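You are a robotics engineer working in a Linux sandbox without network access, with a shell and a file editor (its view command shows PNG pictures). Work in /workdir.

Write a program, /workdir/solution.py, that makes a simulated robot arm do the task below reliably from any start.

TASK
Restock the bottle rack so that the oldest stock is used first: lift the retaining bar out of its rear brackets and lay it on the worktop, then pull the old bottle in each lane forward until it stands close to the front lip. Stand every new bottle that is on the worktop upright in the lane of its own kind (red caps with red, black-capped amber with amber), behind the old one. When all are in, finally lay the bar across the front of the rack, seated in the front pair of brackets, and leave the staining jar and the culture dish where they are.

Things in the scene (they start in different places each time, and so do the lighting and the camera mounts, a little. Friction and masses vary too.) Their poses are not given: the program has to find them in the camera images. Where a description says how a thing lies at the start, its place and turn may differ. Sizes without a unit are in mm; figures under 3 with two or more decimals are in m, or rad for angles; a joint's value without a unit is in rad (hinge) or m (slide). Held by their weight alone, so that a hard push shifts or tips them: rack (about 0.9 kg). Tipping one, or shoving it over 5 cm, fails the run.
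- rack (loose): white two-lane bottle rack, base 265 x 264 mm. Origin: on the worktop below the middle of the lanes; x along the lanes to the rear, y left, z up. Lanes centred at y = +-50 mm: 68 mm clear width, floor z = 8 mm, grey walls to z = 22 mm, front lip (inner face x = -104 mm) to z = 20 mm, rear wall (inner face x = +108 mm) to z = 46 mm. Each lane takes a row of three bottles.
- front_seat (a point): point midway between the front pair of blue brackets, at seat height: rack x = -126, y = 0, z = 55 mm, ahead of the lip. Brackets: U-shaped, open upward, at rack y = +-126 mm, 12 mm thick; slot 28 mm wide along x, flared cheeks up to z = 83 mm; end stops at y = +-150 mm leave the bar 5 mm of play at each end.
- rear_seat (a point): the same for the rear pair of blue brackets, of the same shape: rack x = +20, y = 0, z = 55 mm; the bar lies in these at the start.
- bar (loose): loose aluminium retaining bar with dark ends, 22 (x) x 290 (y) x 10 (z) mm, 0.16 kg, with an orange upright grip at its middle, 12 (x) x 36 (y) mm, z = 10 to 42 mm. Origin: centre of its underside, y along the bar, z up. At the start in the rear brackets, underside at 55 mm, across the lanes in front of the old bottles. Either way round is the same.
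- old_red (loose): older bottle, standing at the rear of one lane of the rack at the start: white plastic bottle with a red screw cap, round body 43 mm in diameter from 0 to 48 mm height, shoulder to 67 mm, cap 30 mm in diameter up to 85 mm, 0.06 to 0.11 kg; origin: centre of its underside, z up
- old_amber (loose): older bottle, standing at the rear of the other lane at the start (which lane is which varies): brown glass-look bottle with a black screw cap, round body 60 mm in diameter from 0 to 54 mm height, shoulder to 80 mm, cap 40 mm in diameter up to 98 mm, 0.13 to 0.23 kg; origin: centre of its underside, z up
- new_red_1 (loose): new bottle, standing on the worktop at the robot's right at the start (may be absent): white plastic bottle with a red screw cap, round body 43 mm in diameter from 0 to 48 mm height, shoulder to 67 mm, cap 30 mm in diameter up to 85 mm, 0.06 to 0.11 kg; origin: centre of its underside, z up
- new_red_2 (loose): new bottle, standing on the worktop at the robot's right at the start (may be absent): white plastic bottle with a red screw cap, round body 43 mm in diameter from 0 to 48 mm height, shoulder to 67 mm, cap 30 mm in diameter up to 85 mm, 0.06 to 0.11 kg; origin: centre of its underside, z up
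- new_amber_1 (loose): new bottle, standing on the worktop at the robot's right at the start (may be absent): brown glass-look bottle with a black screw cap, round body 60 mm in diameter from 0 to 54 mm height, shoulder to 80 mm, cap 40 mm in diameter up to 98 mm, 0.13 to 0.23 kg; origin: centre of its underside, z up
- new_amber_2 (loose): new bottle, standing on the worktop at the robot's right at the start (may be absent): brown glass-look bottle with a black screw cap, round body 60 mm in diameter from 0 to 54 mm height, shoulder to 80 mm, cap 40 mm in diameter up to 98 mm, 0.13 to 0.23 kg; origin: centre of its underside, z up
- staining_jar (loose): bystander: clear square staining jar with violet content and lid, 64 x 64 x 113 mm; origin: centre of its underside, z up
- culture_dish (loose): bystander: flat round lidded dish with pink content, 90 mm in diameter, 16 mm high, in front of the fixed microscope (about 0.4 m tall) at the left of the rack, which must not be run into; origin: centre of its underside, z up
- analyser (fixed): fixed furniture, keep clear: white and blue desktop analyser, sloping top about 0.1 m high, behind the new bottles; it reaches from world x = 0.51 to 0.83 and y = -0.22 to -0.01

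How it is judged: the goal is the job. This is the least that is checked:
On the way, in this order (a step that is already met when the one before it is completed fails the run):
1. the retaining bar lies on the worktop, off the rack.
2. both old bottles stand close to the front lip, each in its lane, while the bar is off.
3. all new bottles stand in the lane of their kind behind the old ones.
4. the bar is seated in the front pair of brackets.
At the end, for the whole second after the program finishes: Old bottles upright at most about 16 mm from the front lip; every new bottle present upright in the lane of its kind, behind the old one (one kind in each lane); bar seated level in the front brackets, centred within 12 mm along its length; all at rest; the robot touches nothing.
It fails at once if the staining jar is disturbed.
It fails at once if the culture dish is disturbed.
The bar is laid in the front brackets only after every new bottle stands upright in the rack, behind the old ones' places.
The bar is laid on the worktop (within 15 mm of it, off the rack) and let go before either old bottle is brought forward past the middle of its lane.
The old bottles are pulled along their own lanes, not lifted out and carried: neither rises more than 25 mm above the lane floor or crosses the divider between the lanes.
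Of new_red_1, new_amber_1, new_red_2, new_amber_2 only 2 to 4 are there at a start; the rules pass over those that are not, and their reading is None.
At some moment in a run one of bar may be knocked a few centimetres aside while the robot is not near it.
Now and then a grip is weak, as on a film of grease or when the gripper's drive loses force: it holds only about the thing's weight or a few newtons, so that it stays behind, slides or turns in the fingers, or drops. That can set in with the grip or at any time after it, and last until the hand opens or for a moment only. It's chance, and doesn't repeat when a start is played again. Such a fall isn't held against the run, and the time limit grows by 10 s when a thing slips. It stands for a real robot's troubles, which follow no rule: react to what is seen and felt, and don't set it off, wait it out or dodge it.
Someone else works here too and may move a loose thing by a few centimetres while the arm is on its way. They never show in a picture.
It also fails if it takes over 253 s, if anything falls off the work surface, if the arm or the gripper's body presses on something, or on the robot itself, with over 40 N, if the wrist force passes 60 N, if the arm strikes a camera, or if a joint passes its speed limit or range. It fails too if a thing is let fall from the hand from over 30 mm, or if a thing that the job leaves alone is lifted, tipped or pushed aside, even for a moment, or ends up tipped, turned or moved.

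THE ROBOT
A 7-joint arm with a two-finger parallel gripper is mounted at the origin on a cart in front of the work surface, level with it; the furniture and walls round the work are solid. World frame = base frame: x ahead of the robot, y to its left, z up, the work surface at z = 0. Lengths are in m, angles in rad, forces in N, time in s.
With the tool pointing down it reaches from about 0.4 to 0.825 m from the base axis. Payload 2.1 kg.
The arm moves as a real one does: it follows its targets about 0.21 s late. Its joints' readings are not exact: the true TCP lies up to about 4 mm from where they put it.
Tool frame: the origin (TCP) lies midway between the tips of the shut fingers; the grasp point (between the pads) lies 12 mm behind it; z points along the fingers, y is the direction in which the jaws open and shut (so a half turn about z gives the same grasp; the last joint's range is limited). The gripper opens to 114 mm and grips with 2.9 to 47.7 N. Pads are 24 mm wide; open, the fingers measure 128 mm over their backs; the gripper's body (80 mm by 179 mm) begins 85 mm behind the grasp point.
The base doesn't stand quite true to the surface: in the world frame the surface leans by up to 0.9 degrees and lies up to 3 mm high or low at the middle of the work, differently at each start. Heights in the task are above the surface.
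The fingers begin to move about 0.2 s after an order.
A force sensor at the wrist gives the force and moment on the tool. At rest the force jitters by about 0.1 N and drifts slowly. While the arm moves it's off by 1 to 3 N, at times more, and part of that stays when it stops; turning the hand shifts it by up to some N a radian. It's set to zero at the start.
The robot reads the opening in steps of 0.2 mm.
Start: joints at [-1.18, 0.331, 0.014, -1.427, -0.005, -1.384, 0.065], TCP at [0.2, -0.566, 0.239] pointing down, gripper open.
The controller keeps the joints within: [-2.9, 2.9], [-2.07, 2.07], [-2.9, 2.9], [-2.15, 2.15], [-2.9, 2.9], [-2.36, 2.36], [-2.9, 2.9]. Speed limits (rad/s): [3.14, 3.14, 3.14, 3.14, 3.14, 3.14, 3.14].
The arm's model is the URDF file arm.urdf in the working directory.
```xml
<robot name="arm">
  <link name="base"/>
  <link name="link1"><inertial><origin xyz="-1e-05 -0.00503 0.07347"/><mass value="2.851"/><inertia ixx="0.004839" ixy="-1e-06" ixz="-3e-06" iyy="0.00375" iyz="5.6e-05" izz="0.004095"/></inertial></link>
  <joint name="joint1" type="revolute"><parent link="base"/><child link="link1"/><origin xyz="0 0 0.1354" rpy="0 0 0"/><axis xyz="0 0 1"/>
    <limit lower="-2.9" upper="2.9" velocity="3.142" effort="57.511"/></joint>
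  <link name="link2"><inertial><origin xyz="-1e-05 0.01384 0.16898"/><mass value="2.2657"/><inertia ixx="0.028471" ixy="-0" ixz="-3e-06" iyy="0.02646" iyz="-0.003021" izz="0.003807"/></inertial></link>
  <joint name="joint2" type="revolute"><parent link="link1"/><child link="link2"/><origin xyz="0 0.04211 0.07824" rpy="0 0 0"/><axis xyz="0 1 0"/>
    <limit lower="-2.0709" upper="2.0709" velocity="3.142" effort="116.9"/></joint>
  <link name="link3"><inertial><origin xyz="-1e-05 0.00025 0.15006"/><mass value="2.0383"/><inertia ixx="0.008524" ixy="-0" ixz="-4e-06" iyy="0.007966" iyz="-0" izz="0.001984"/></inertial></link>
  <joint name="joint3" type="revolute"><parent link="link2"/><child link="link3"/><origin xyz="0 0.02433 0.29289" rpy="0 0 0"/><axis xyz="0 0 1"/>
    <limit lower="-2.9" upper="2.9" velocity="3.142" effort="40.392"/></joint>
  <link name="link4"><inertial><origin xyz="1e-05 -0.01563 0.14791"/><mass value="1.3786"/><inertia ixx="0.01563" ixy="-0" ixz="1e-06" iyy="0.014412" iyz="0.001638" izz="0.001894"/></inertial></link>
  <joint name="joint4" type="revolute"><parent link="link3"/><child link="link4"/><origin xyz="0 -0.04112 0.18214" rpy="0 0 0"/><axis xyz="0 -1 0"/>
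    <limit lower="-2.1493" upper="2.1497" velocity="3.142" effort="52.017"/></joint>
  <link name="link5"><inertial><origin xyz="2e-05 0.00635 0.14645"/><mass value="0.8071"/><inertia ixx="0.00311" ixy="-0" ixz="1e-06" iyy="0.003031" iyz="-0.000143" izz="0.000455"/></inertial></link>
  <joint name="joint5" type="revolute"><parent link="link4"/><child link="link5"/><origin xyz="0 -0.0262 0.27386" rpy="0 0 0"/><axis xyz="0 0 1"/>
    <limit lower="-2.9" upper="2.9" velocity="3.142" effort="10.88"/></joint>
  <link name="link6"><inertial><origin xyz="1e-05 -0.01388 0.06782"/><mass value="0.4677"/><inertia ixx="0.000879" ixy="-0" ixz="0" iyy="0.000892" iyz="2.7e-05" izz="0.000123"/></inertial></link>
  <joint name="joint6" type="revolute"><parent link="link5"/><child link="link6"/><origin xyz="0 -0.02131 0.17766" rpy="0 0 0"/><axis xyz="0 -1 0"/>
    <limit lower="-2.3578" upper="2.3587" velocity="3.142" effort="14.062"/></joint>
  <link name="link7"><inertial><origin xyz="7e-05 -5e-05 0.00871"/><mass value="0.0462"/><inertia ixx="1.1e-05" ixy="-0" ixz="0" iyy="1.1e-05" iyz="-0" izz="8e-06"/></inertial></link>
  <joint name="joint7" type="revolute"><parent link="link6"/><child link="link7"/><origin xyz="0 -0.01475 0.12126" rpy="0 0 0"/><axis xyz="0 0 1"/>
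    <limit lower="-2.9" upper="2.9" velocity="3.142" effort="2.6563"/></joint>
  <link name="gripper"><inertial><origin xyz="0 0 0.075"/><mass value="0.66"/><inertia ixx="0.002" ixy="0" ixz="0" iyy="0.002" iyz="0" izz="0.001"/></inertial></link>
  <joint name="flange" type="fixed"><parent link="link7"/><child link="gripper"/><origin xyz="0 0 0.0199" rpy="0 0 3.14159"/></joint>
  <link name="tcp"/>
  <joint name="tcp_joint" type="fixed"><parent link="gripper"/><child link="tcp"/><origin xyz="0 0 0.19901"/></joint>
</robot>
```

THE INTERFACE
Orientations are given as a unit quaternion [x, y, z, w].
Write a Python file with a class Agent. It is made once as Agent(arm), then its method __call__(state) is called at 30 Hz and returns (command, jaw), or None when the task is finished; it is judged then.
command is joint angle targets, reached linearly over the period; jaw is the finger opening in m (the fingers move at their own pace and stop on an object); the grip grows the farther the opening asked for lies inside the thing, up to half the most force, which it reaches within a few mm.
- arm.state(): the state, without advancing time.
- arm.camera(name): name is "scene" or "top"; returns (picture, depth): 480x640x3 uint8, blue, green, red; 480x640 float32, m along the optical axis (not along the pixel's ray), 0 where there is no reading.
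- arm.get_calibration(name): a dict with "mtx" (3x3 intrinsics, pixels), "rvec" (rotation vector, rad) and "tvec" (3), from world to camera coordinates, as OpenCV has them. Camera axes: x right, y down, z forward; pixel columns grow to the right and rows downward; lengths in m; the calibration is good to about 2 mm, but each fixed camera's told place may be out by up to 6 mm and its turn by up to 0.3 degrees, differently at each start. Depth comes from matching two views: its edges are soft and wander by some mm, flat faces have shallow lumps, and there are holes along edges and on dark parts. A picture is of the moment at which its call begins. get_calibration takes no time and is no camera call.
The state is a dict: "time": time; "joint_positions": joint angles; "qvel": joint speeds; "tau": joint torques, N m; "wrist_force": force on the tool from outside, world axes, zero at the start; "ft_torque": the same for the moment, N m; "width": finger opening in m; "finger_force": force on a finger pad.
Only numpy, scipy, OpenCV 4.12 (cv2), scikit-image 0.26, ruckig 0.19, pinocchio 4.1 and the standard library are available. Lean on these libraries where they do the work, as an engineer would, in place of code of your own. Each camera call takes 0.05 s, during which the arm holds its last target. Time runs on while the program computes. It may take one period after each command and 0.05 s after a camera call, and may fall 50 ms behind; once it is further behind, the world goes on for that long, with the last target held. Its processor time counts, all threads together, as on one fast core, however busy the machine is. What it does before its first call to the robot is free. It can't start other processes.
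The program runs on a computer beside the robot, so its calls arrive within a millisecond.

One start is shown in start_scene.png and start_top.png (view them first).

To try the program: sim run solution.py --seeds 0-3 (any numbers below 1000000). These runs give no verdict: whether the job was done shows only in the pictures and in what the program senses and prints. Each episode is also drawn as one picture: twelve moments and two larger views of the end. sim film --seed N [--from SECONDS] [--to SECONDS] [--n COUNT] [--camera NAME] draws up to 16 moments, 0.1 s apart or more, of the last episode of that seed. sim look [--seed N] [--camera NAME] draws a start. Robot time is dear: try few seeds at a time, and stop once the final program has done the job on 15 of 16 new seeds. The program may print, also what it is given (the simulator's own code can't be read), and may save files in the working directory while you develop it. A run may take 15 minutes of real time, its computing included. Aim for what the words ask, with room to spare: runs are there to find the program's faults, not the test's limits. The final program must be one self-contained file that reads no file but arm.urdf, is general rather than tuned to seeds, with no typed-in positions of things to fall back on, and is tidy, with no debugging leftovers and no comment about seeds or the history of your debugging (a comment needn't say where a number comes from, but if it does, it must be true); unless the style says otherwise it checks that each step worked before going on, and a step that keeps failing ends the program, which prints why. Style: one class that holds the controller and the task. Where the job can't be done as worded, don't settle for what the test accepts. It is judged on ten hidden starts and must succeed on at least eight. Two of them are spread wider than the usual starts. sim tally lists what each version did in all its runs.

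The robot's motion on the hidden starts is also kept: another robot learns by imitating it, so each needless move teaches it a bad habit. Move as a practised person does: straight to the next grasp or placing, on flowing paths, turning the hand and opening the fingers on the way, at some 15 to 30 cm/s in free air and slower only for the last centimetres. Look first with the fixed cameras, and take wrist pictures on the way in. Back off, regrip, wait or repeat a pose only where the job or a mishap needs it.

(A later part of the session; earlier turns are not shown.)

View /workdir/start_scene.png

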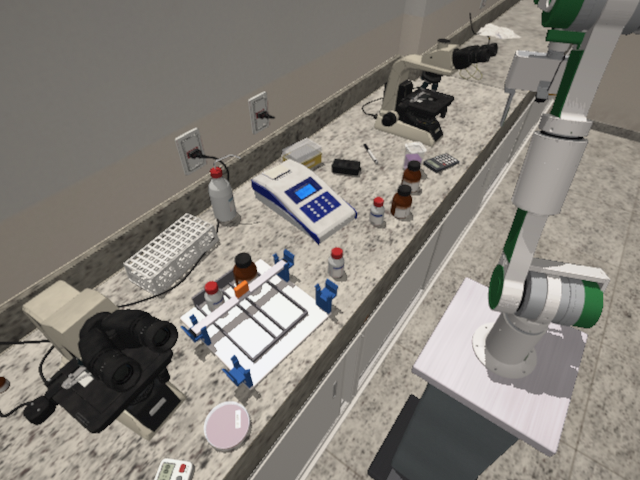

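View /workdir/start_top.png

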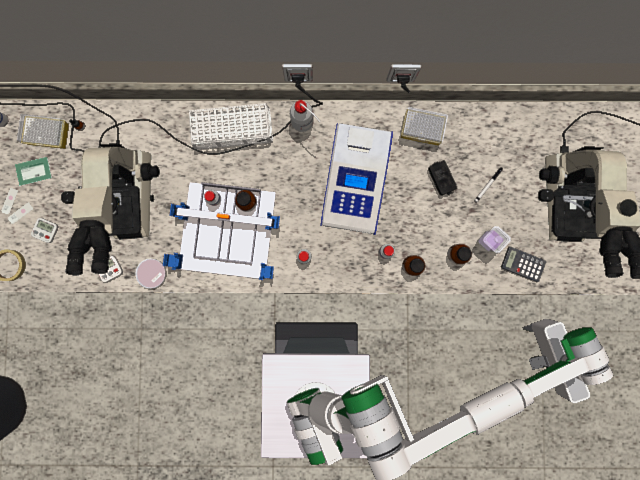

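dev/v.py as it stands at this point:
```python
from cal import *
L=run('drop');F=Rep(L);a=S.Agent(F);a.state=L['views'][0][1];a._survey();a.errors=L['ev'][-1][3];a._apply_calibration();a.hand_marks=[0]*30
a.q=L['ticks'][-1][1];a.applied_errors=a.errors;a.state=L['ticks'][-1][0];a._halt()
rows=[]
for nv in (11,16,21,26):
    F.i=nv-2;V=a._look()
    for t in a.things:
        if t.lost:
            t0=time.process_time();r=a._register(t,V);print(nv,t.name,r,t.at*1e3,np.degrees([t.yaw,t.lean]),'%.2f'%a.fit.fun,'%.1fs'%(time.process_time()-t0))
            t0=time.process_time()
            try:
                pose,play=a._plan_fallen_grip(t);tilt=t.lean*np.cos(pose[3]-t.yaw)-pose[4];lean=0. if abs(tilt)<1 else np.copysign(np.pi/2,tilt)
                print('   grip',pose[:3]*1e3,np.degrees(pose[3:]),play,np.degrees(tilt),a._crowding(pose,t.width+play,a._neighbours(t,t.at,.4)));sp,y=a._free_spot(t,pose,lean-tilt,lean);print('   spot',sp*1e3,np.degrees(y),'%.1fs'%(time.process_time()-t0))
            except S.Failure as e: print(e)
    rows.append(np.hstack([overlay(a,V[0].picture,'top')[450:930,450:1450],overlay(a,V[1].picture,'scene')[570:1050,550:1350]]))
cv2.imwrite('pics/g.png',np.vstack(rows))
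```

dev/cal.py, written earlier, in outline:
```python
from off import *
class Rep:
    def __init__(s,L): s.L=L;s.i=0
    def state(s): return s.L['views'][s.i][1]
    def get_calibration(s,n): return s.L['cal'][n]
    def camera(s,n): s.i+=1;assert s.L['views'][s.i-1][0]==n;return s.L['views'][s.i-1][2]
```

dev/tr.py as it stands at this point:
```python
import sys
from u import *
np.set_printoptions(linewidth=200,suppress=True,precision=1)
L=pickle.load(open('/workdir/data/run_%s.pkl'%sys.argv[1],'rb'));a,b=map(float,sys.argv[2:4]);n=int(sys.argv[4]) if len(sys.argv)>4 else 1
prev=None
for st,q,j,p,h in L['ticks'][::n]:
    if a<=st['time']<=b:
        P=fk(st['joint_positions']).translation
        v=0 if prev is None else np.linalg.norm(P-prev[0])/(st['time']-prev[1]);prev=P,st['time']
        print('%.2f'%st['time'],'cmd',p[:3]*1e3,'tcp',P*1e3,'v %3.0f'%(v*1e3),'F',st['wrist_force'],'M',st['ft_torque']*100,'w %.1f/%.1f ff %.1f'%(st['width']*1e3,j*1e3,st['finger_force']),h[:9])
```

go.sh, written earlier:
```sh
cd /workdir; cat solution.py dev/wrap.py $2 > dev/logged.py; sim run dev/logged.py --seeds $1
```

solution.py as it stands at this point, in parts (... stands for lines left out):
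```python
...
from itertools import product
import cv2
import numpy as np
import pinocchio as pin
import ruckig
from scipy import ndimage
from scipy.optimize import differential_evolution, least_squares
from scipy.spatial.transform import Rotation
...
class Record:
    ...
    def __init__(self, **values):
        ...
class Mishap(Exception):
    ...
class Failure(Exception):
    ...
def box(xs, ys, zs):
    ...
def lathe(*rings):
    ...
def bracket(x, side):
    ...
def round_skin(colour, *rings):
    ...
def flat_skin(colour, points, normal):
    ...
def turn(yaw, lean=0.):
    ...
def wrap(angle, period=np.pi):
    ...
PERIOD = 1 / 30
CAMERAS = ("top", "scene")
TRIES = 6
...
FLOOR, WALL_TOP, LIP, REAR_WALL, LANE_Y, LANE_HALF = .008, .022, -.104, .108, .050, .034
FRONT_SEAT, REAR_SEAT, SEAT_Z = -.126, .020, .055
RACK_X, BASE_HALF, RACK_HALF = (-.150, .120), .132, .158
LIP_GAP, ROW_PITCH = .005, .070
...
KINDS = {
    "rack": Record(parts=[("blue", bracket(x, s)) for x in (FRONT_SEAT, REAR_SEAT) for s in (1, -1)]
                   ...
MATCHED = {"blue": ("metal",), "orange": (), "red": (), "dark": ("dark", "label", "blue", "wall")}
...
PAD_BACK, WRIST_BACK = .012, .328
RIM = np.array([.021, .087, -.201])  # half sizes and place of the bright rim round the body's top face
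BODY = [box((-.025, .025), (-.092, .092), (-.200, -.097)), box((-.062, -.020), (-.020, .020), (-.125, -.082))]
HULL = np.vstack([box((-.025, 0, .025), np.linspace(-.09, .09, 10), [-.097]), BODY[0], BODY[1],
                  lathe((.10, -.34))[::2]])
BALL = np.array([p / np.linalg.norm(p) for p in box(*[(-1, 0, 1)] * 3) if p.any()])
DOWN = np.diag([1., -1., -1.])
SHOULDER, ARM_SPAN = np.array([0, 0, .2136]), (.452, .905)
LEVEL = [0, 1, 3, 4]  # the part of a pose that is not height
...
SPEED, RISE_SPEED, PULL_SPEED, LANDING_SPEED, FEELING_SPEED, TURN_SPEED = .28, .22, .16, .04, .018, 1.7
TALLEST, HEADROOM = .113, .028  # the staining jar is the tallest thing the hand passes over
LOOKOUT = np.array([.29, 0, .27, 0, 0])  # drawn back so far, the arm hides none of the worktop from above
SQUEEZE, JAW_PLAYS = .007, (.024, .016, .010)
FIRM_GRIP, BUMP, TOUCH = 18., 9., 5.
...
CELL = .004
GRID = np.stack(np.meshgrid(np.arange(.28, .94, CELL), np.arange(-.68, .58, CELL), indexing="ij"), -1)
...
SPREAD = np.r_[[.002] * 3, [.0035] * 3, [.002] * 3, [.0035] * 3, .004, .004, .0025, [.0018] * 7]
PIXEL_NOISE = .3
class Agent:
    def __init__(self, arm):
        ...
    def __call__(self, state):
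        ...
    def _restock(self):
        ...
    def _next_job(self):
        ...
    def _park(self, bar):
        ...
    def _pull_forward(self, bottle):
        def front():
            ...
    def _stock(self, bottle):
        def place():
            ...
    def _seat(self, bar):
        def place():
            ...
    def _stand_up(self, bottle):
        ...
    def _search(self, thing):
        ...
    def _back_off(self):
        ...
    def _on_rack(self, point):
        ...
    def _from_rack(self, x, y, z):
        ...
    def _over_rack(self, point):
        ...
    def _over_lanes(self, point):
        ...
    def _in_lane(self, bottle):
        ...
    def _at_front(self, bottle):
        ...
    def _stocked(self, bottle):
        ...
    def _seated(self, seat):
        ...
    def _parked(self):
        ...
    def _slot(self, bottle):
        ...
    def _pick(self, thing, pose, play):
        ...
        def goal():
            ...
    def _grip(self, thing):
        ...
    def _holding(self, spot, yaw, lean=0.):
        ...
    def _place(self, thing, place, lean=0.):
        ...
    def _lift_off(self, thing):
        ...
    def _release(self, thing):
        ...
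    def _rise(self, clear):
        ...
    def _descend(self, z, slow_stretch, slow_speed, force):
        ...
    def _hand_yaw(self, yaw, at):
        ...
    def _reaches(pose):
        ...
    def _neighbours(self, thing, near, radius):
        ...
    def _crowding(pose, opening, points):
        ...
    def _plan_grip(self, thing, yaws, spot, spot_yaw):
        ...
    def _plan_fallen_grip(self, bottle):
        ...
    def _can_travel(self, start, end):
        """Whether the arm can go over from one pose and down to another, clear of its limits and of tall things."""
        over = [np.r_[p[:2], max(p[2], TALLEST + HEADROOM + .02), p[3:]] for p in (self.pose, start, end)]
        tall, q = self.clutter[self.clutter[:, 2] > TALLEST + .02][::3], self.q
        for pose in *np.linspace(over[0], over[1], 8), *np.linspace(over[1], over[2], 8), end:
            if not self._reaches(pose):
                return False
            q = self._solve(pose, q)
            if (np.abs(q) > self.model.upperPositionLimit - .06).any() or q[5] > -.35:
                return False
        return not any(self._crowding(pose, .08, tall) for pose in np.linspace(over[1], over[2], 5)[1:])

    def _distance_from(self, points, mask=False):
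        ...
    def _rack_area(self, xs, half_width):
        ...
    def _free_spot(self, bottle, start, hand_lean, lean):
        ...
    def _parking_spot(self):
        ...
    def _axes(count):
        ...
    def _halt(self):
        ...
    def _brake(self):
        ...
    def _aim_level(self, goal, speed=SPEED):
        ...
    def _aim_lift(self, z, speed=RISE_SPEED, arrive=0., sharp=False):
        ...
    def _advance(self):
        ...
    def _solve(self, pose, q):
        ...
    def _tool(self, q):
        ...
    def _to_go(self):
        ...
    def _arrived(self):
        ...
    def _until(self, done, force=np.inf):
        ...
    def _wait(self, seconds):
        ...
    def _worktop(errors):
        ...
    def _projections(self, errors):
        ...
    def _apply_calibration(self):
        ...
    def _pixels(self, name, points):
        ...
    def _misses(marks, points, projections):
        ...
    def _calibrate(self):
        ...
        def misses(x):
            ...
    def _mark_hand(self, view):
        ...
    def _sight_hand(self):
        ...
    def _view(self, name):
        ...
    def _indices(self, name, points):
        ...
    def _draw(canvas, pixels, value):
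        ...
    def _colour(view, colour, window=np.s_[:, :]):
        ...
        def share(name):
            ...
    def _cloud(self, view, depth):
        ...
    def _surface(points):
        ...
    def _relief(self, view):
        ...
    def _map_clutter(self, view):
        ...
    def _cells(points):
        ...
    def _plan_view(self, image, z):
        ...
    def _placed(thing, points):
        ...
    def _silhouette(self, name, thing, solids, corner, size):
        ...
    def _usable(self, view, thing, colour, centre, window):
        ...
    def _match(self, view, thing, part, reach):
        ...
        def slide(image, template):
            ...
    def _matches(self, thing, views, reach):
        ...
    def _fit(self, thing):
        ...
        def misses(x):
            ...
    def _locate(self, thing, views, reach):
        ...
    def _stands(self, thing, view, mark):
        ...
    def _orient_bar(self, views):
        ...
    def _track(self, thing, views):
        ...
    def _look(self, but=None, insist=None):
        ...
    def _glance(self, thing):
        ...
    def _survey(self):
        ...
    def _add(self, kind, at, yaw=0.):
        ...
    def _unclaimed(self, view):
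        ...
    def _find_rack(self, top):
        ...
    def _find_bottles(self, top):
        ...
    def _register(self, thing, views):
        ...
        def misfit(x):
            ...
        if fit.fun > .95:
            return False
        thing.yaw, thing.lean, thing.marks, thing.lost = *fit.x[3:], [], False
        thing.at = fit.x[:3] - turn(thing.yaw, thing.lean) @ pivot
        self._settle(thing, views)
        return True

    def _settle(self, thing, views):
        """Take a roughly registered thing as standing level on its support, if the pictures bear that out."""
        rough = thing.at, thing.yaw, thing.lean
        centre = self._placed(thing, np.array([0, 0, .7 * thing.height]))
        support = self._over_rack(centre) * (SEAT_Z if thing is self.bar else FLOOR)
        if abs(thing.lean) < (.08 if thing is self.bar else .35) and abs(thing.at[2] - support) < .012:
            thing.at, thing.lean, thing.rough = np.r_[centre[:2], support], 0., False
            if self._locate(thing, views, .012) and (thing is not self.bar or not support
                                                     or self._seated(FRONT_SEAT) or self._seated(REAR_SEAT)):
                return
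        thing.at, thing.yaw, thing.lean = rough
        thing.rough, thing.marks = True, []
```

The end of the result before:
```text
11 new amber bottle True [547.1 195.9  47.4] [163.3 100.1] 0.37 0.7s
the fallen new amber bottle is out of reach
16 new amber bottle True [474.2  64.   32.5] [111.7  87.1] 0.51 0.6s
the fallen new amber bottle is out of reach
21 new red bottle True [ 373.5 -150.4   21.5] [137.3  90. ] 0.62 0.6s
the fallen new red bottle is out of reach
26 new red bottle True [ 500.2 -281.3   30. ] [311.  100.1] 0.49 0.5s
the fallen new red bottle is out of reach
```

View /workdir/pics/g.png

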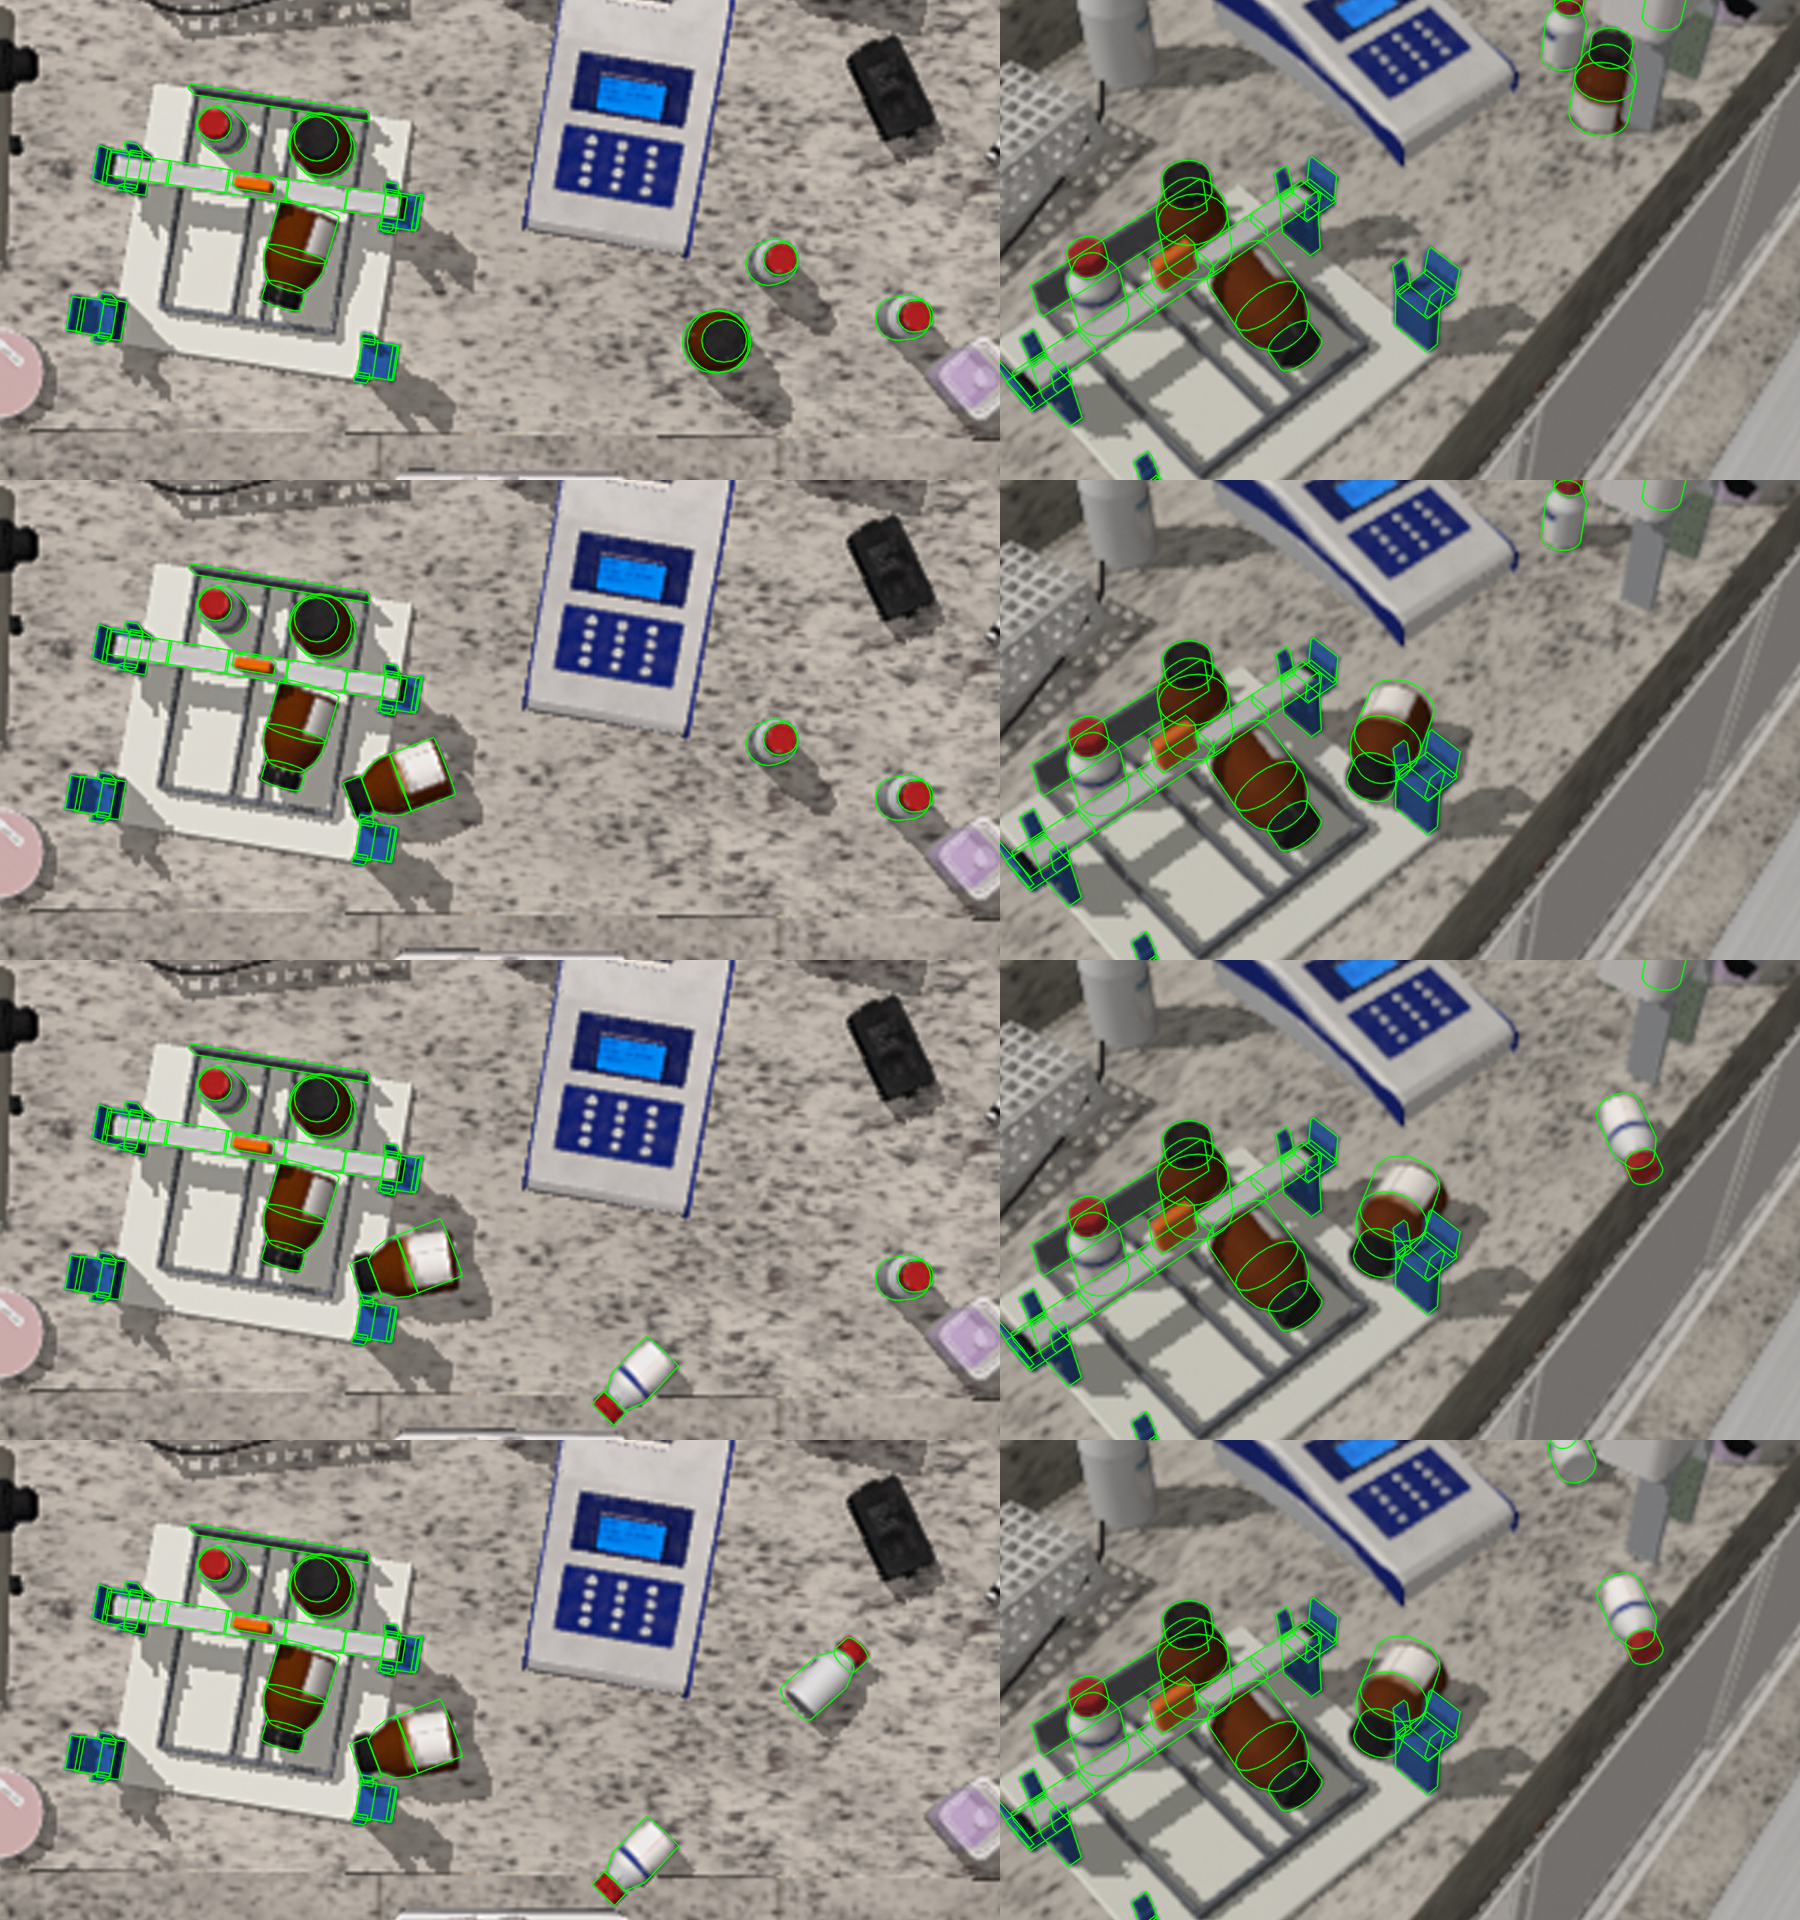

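```bash
cd /workdir; cat > dev/ed.py <<'E'
s=open('/workdir/solution.py').read()
def rep(a,b):
    global s
    assert s.count(a)==1,(s.count(a),a)
    s=s.replace(a,b)
def between(a,b,new):
    global s
    i=s.index(a);j=s.index(b,i) if b else len(s);s=s[:i]+new+s[j:]
def save(): open('/workdir/solution.py','w').write(s)
E
cd dev; python3 - <<'E'
from ed import *
rep("upperPositionLimit - .06","upperPositionLimit - .025")
between("    def _settle",None,'''    def _settle(self, thing, views):
        """Take a roughly registered thing as standing or lying flat on its support, if it nearly does."""
        middle = np.array([0, 0, .6 * thing.height])
        centre, is_bar = self._placed(thing, middle), thing is self.bar
        support = self._over_rack(centre) * (SEAT_Z if is_bar else FLOOR)
        rough = thing.at, thing.yaw, thing.lean
        if abs(thing.lean) < (.08 if is_bar else .35) and abs(thing.at[2] - support) < .012:
            thing.at, thing.lean, thing.rough = np.r_[centre[:2], support], 0., False
            seated = self._locate(thing, views, .012) and (not is_bar or self._parked()
                                                           or self._seated(FRONT_SEAT) or self._seated(REAR_SEAT))
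            if seated:
                return
        thing.at, thing.yaw, thing.lean = rough
        thing.rough, thing.marks = True, []
        if not is_bar and abs(thing.lean - np.pi / 2) < .25 and centre[2] < support + thing.width / 2 + .007:
            thing.lean = np.pi / 2
            thing.at = np.r_[centre[:2], support + thing.width / 2] - turn(thing.yaw, thing.lean) @ middle
''')
save()
E
cd ..; python3 dev/v.py
```

```text
11 new amber bottle True [548.  195.6  38. ] [163.3  90. ] 0.37 0.8s
   grip [513.5 206.   40.4] [-16.7 -20. ] 0.024 -70.0 0.0
   spot [448.5 -18.3  30. ] -106.72660069853548 0.4s
16 new amber bottle True [474.2  63.9  30. ] [111.7  90. ] 0.51 0.5s
   grip [460.9  97.4  30. ] [111.7  35. ] 0.024 55.0 0.09637134998451906
   spot [460.  20.   0.] 81.67531416447102 0.4s
21 new red bottle True [ 373.5 -150.4   21.5] [137.3  90. ] 0.62 0.7s
   grip [ 350.  -128.7   21.5] [-42.7  20. ] 0.024 -110.0 0.0
   spot [ 447.9 -144.9   21.5] 77.32692724183794 1.9s
26 new red bottle True [ 499.7 -280.7   21.5] [311.  90.] 0.49 0.6s
   grip [ 520.7 -304.9   21.5] [-49.  45.] 0.024 45.0 0.0
   spot [ 520. -280.    0.] -108.95119334784577 0.4s
```

```bash
cd /workdir; time bash dev/go.sh 4-7
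```

```text
seed 4: ran (9.98 s, 0.95 s of it while the program computed)
  peaks (forces smoothed over 0.04 s; joint_speed as a share of its limit): {'wrist_N': 1.46, 'joint_speed': 0.25}
  printed:
    3.9 s, bar: it is no longer where it was
    4.8 s, bar: it is no longer where it was
    5.5 s, bar: it is no longer where it was
    6.3 s, bar: it is no longer where it was
    7.0 s, bar: it is no longer where it was
    7.7 s, bar: it is no longer where it was
    Stopped: the step 'park' keeps failing for the bar.
    /workdir/data/run_48499.pkl
       bar [21.4  3.2 55. ] True 
       new red bottle [-134.3 -416.2    0. ] True 
       old red bottle [73.1 51.8  8. ] True 
       new amber bottle [-142.4 -304.7    0. ] True 
       old amber bottle [ 71.5 -47.4   8. ] True 
seed 5: ran (46.74 s, 0.49 s of it while the program computed)
  peaks (forces smoothed over 0.04 s; joint_speed as a share of its limit): {'wrist_N': 5.24, 'joint_speed': 0.41}; upsets: ['bar knocked at 20.5 s']
  printed:
    Done: the rack is restocked and the bar is seated in front.
    /workdir/data/run_39474.pkl
       bar [-124.5   -1.3   55. ] True 
       new red bottle [ -8.  -48.9   8. ] True 
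       old red bottle [-76.7 -48.6   8. ] True 
       new amber bottle [-2.5 51.6  8. ] True 
       old amber bottle [-67.3  52.1   8. ] True 
seed 6: ran (77.15 s, 4.17 s of it while the program computed)
  peaks (forces smoothed over 0.04 s; joint_speed as a share of its limit): {'wrist_N': 5.42, 'joint_speed': 0.41}; upsets: ['bar knocked at 10.9 s']
  printed:
    30.6 s, new red bottle: the grip is weak, so it is renewed
    46.7 s, bar: it is no longer where it was
    reg True [ 603.9 -223.8    0. ] [170.6   0. ] False 0.60
    51.9 s, bar: it is no longer where it was
    reg True [ 603.8 -223.8    0. ] [-9.4  0. ] False 0.61
    56.9 s, bar: it is no longer where it was
    reg True [ 603.8 -223.8    0. ] [-9.3  0. ] False 0.60
    61.9 s, bar: it is no longer where it was
    reg True [ 604. -224.    0.] [170.4   0. ] False 0.59
    66.9 s, bar: it is no longer where it was
    reg True [ 603.8 -223.8    0. ] [-9.7  0. ] False 0.60
    71.8 s, bar: it is no longer where it was
    reg True [ 603.8 -223.8    0. ] [170.5   0. ] False 0.61
    Stopped: the step 'seat' keeps failing for the bar.
    /workdir/data/run_33718.pkl
       bar [  94.5 -432.1    0. ] False 
       new red bottle [ -9.5 -48.7   8. ] True 
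       old red bottle [-77.3 -50.2   8. ] True 
       new amber bottle [66.4 51.2  8. ] True 
       new amber bottle [ 0.5 51.8  8. ] True 
       old amber bottle [-68.1  50.6   8. ] True 
seed 7: ran (32.96 s, 4.06 s of it while the program computed)
  peaks (forces smoothed over 0.04 s; joint_speed as a share of its limit): {'wrist_N': 1.26, 'joint_speed': 0.53}; upsets: ['bar knocked at 12.3 s']
  printed:
    3.6 s, bar: it is no longer where it was
    reg True [553.3 181.3  55. ] [265.2   0. ] False 0.42
    8.7 s, bar: it is no longer where it was
    reg True [553.4 181.5  55. ] [265.2   0. ] False 0.43
    13.6 s, bar: it is no longer where it was
    reg True [551.5 182.4  55. ] [85.2  0. ] False 0.44
    18.4 s, bar: it is no longer where it was
    reg True [551.5 182.5  55. ] [85.2  0. ] False 0.43
    23.1 s, bar: it is no longer where it was
    reg True [551.5 182.6  55. ] [85.2  0. ] False 0.43
    28.0 s, bar: it is no longer where it was
    reg True [551.4 182.5  55. ] [265.2   0. ] False 0.43
    Stopped: the step 'park' keeps failing for the bar.
    /workdir/data/run_11894.pkl
       bar [17.3  5.1 55. ] False 
       new red bottle [ -37.6 -381.5    0. ] True 
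       old red bottle [73.8 51.7  8. ] True 
       new amber bottle [ -83.4 -537.5    0. ] True 
       new amber bottle [ -84.8 -315.     0. ] True 
       old amber bottle [ 69.  -48.6   8. ] True 
seed 4 drawn, picture: /workdir/pics/film_25_4.png
seed 5 drawn, picture: /workdir/pics/film_25_5.png
seed 6 drawn, picture: /workdir/pics/film_25_6.png
seed 7 drawn, picture: /workdir/pics/film_25_7.png
4 run

real	4m2.874s
user	0m0.025s
sys	0m0.013s
```

```bash
cd /workdir; cat >> dev/cal.py <<'E'
def at_event(L,e,prev):
    F=Rep(L);a=S.Agent(F);a.state=L['views'][0][1];a._survey();a.errors=e[3];a._apply_calibration();a.hand_marks=[0]*30
    for t,x in zip(a.things,prev[4]): vars(t).update(x);t.marks=[]
    return a,F
E
cat > dev/v.py <<'E'
from cal import *
T=[]
for r,k in((48499,0),(11894,0),(33718,-1)):
    L=run(r);e=[e for e in L['ev'] if e[1]=='check'][k];a,F=at_event(L,e,e);F.i=e[2]-1;v=a._view('scene')
    u,w=a._indices('scene',a.bar.at);W=np.s_[w-35:w+25,u-30:u+30]
    us=a._usable(v,a.bar,'orange',a.bar.at+[0,0,.026],W)
    print(a._match(v,a.bar,a.bar.parts[0],.012),v.white,v.picture[w-8,u-2:u+3])
    T.append(np.hstack([overlay(a,v.picture,'scene',6)[(w-35)*6:(w+25)*6,(u-30)*6:(u+30)*6]]+[cv2.resize(np.dstack([x*255]*3).astype(np.uint8),None,fx=6,fy=6) for x in(a._colour(v,'orange',W),us)]))
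cv2.imwrite('pics/g.png',np.vstack(T))
E
python3 dev/v.py; python3 dev/tr.py 33718 30.2 32.6 2
```

View /workdir/pics/g.png

```text
False [197.7 197.9 194. ] [[ 57  98 180]
 [ 53  80 141]
 [ 49  70 116]
 [ 50  69 113]
 [ 51  70 114]]
False [198.9 198.9 193. ] [[ 49  76 131]
 [ 47  71 118]
 [ 47  71 116]
 [ 46  70 116]
 [ 47  70 115]]
False [209.1 203.2 198. ] [[ 98 114 161]
 [ 56  87 154]
 [ 59  97 180]
 [ 63 117 209]
 [ 68 133 228]]
30.24 cmd [ 417.8 -164.4   36. ] tcp [ 418.  -164.5   27.8] v   0 F [-1.9  0.1  0.1] M [ 1.1 -0.3 -7.6] w 58.7/36.0 ff 0.0 
30.31 cmd [ 417.8 -164.4   36. ] tcp [ 417.8 -164.8   27.4] v   7 F [-1.9 -0.5 -0. ] M [ 0.7  0.2 -4.1] w 50.1/36.0 ff 0.0 
30.38 cmd [ 417.8 -164.4   36. ] tcp [ 417.7 -165.    27.2] v   5 F [-2.  -0.3  1.3] M [ 6.7 -1.5 -5.9] w 41.9/36.0 ff 24.3 new red b
30.44 cmd [ 417.8 -164.4   37. ] tcp [ 417.7 -165.    27.2] v   0 F [-1.9 -0.3  1.1] M [ 4.6  2.1 -6.9] w 41.9/36.0 ff 23.8 new red b
30.51 cmd [ 417.8 -164.4   40.6] tcp [ 417.7 -165.    27.2] v   0 F [-1.7 -0.2  1.1] M [ 5.8 -0.8 -5.1] w 41.9/36.0 ff 23.8 new red b
30.57 cmd [ 417.8 -164.4   47.4] tcp [ 417.6 -164.9   27.2] v   1 F [-2.   0.   0.2] M [ 6.7 -1.2 -6.2] w 41.9/36.0 ff 13.4 new red b
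30.64 cmd [ 417.8 -164.4   50.4] tcp [ 416.4 -164.6   27.4] v  19 F [-1.5 -0.4 -0.8] M [-0.1 -4.7 -3.5] w 42.2/36.0 ff 2.5 new red b
30.71 cmd [ 417.8 -164.4   44.8] tcp [ 414.3 -164.2   29.3] v  43 F [-1.8  0.5 -1.1] M [ 0.6  1.8 -5.5] w 42.2/36.0 ff 2.1 new red b
30.77 cmd [ 417.8 -164.4   38.3] tcp [ 414.1 -164.4   32.6] v  48 F [-2.1 -0.3 -0.4] M [ 5.5  1.4 -4.7] w 42.2/36.0 ff 2.1 new red b
30.84 cmd [ 417.8 -164.4   36. ] tcp [ 414.9 -164.6   33.7] v  21 F [-1.4  0.   0.1] M [ 3.4  0.8 -6.1] w 42.2/36.0 ff 2.1 new red b
30.91 cmd [ 417.8 -164.4   36. ] tcp [ 415.2 -164.6   33.6] v   5 F [-1.8 -0.   0.8] M [ 3.5  2.4 -6.8] w 42.2/36.0 ff 2.1 new red b
30.98 cmd [ 417.8 -164.4   36. ] tcp [ 416.6 -164.9   32.4] v  28 F [-1.8 -0.1 -0. ] M [ 6.7  3.1 -6.7] w 42.2/36.0 ff 2.1 new red b
31.04 cmd [ 417.8 -164.4   36. ] tcp [ 418.3 -165.3   31.2] v  32 F [-1.7  0.2  0.4] M [ 5.5  0.5 -8. ] w 42.2/67.0 ff 2.1 
31.11 cmd [ 417.8 -164.4   36. ] tcp [ 418.7 -165.3   30. ] v  19 F [-1.8  0.1 -0. ] M [ 7.6 -0.3 -6.3] w 42.2/67.0 ff 2.1 
31.18 cmd [ 417.8 -164.4   36. ] tcp [ 418.5 -165.3   29. ] v  15 F [-1.7 -0.3 -0.1] M [ 8.5  1.  -7.6] w 42.2/67.0 ff 2.1 
31.24 cmd [ 417.8 -164.4   36. ] tcp [ 418.2 -165.4   28.2] v  12 F [-1.9 -0.3 -0.1] M [ 0.4  1.1 -4.2] w 43.8/67.0 ff 0.0 
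31.31 cmd [ 417.8 -164.4   36. ] tcp [ 418.  -165.5   27.7] v   8 F [-2.1  0.   0.1] M [ 1.   3.2 -4.2] w 50.6/36.0 ff 0.0 
31.38 cmd [ 417.8 -164.4   36. ] tcp [ 418.1 -165.6   27.4] v   6 F [-2.1  0.1  0.3] M [ 1.4  2.5 -7.5] w 58.9/36.0 ff 0.0 
31.44 cmd [ 417.8 -164.4   36. ] tcp [ 418.4 -165.8   27.2] v   6 F [-2.2 -0.  -0.1] M [ 1.2  0.2 -7.5] w 65.0/36.0 ff 0.0 
31.68 cmd [ 417.8 -164.4   36. ] tcp [ 417.9 -165.7   26.9] v   3 F [-1.9  0.1 -0.3] M [ 3.   0.6 -7.5] w 50.1/36.0 ff 0.0 
31.74 cmd [ 417.8 -164.4   36. ] tcp [ 417.5 -165.6   26.8] v   5 F [-2.2  0.1 -0.1] M [ 7.   0.6 -7.2] w 41.9/36.0 ff 24.3 new red b
31.81 cmd [ 417.8 -164.4   37. ] tcp [ 417.5 -165.6   26.8] v   0 F [-2.1 -0.1 -0.4] M [ 1.6 -4.4 -4.8] w 41.9/36.0 ff 23.8 new red b
31.88 cmd [ 417.8 -164.4   40.6] tcp [ 417.4 -165.5   26.8] v   3 F [-1.9 -0.1 -0.2] M [ 1.9 -2.1 -7.1] w 41.9/36.0 ff 23.8 new red b
31.94 cmd [ 417.8 -164.4   47.7] tcp [ 416.9 -165.4   26.8] v   7 F [-2.3  0.  -0.5] M [ 1.1 -5.  -7.6] w 41.9/36.0 ff 23.8 new red b
32.01 cmd [ 417.8 -164.4   58.4] tcp [ 415.4 -164.9   27. ] v  23 F [-2.1  0.4 -1.3] M [ 1.6 -2.7 -6.1] w 41.9/36.0 ff 23.8 new red b
32.08 cmd [ 417.8 -164.4   71.8] tcp [ 413.4 -164.4   29.5] v  48 F [-1.4  0.6 -0.6] M [-0.8  0.4 -5.7] w 41.9/36.0 ff 23.8 new red b
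32.14 cmd [ 417.8 -164.4   86.4] tcp [ 412.7 -164.4   35.8] v  95 F [-1.4  0.4 -1.4] M [ 1.5  0.5 -4.3] w 41.9/36.0 ff 23.8 new red b
32.21 cmd [ 417.8 -164.4  101.1] tcp [ 413.9 -165.    45.3] v 145 F [-2.9  0.1 -1.5] M [ 1.9  1.9 -6.8] w 41.9/36.0 ff 23.8 new red b
32.27 cmd [ 417.8 -164.4  115.8] tcp [ 415.6 -165.8   56.8] v 174 F [-2.8 -1.3 -0.9] M [ 1.8 -1.3 -6. ] w 41.9/36.0 ff 23.8 new red b
32.34 cmd [ 417.8 -164.4  130.4] tcp [ 416.  -166.    69.5] v 191 F [-2.2 -1.2  0.7] M [ 2.1  1.  -7.5] w 41.9/36.0 ff 23.8 new red b
32.41 cmd [ 417.8 -164.4  144.9] tcp [ 416.5 -166.1   83.1] v 204 F [-1.4 -0.2 -0. ] M [ 0.8 -2.  -5.8] w 41.9/36.0 ff 23.8 new red b
32.48 cmd [ 418.  -163.6  157.8] tcp [ 417.  -166.2   97.1] v 210 F [-1.3  0.5 -0.7] M [ 1.8 -0.7 -5.7] w 41.9/36.0 ff 23.8 new red b
32.54 cmd [ 418.9 -160.7  167.5] tcp [ 417.4 -166.4  111.3] v 213 F [-1.8 -0.7 -0.9] M [ 1.6  0.1 -5.4] w 41.9/36.0 ff 23.8 new red b
```

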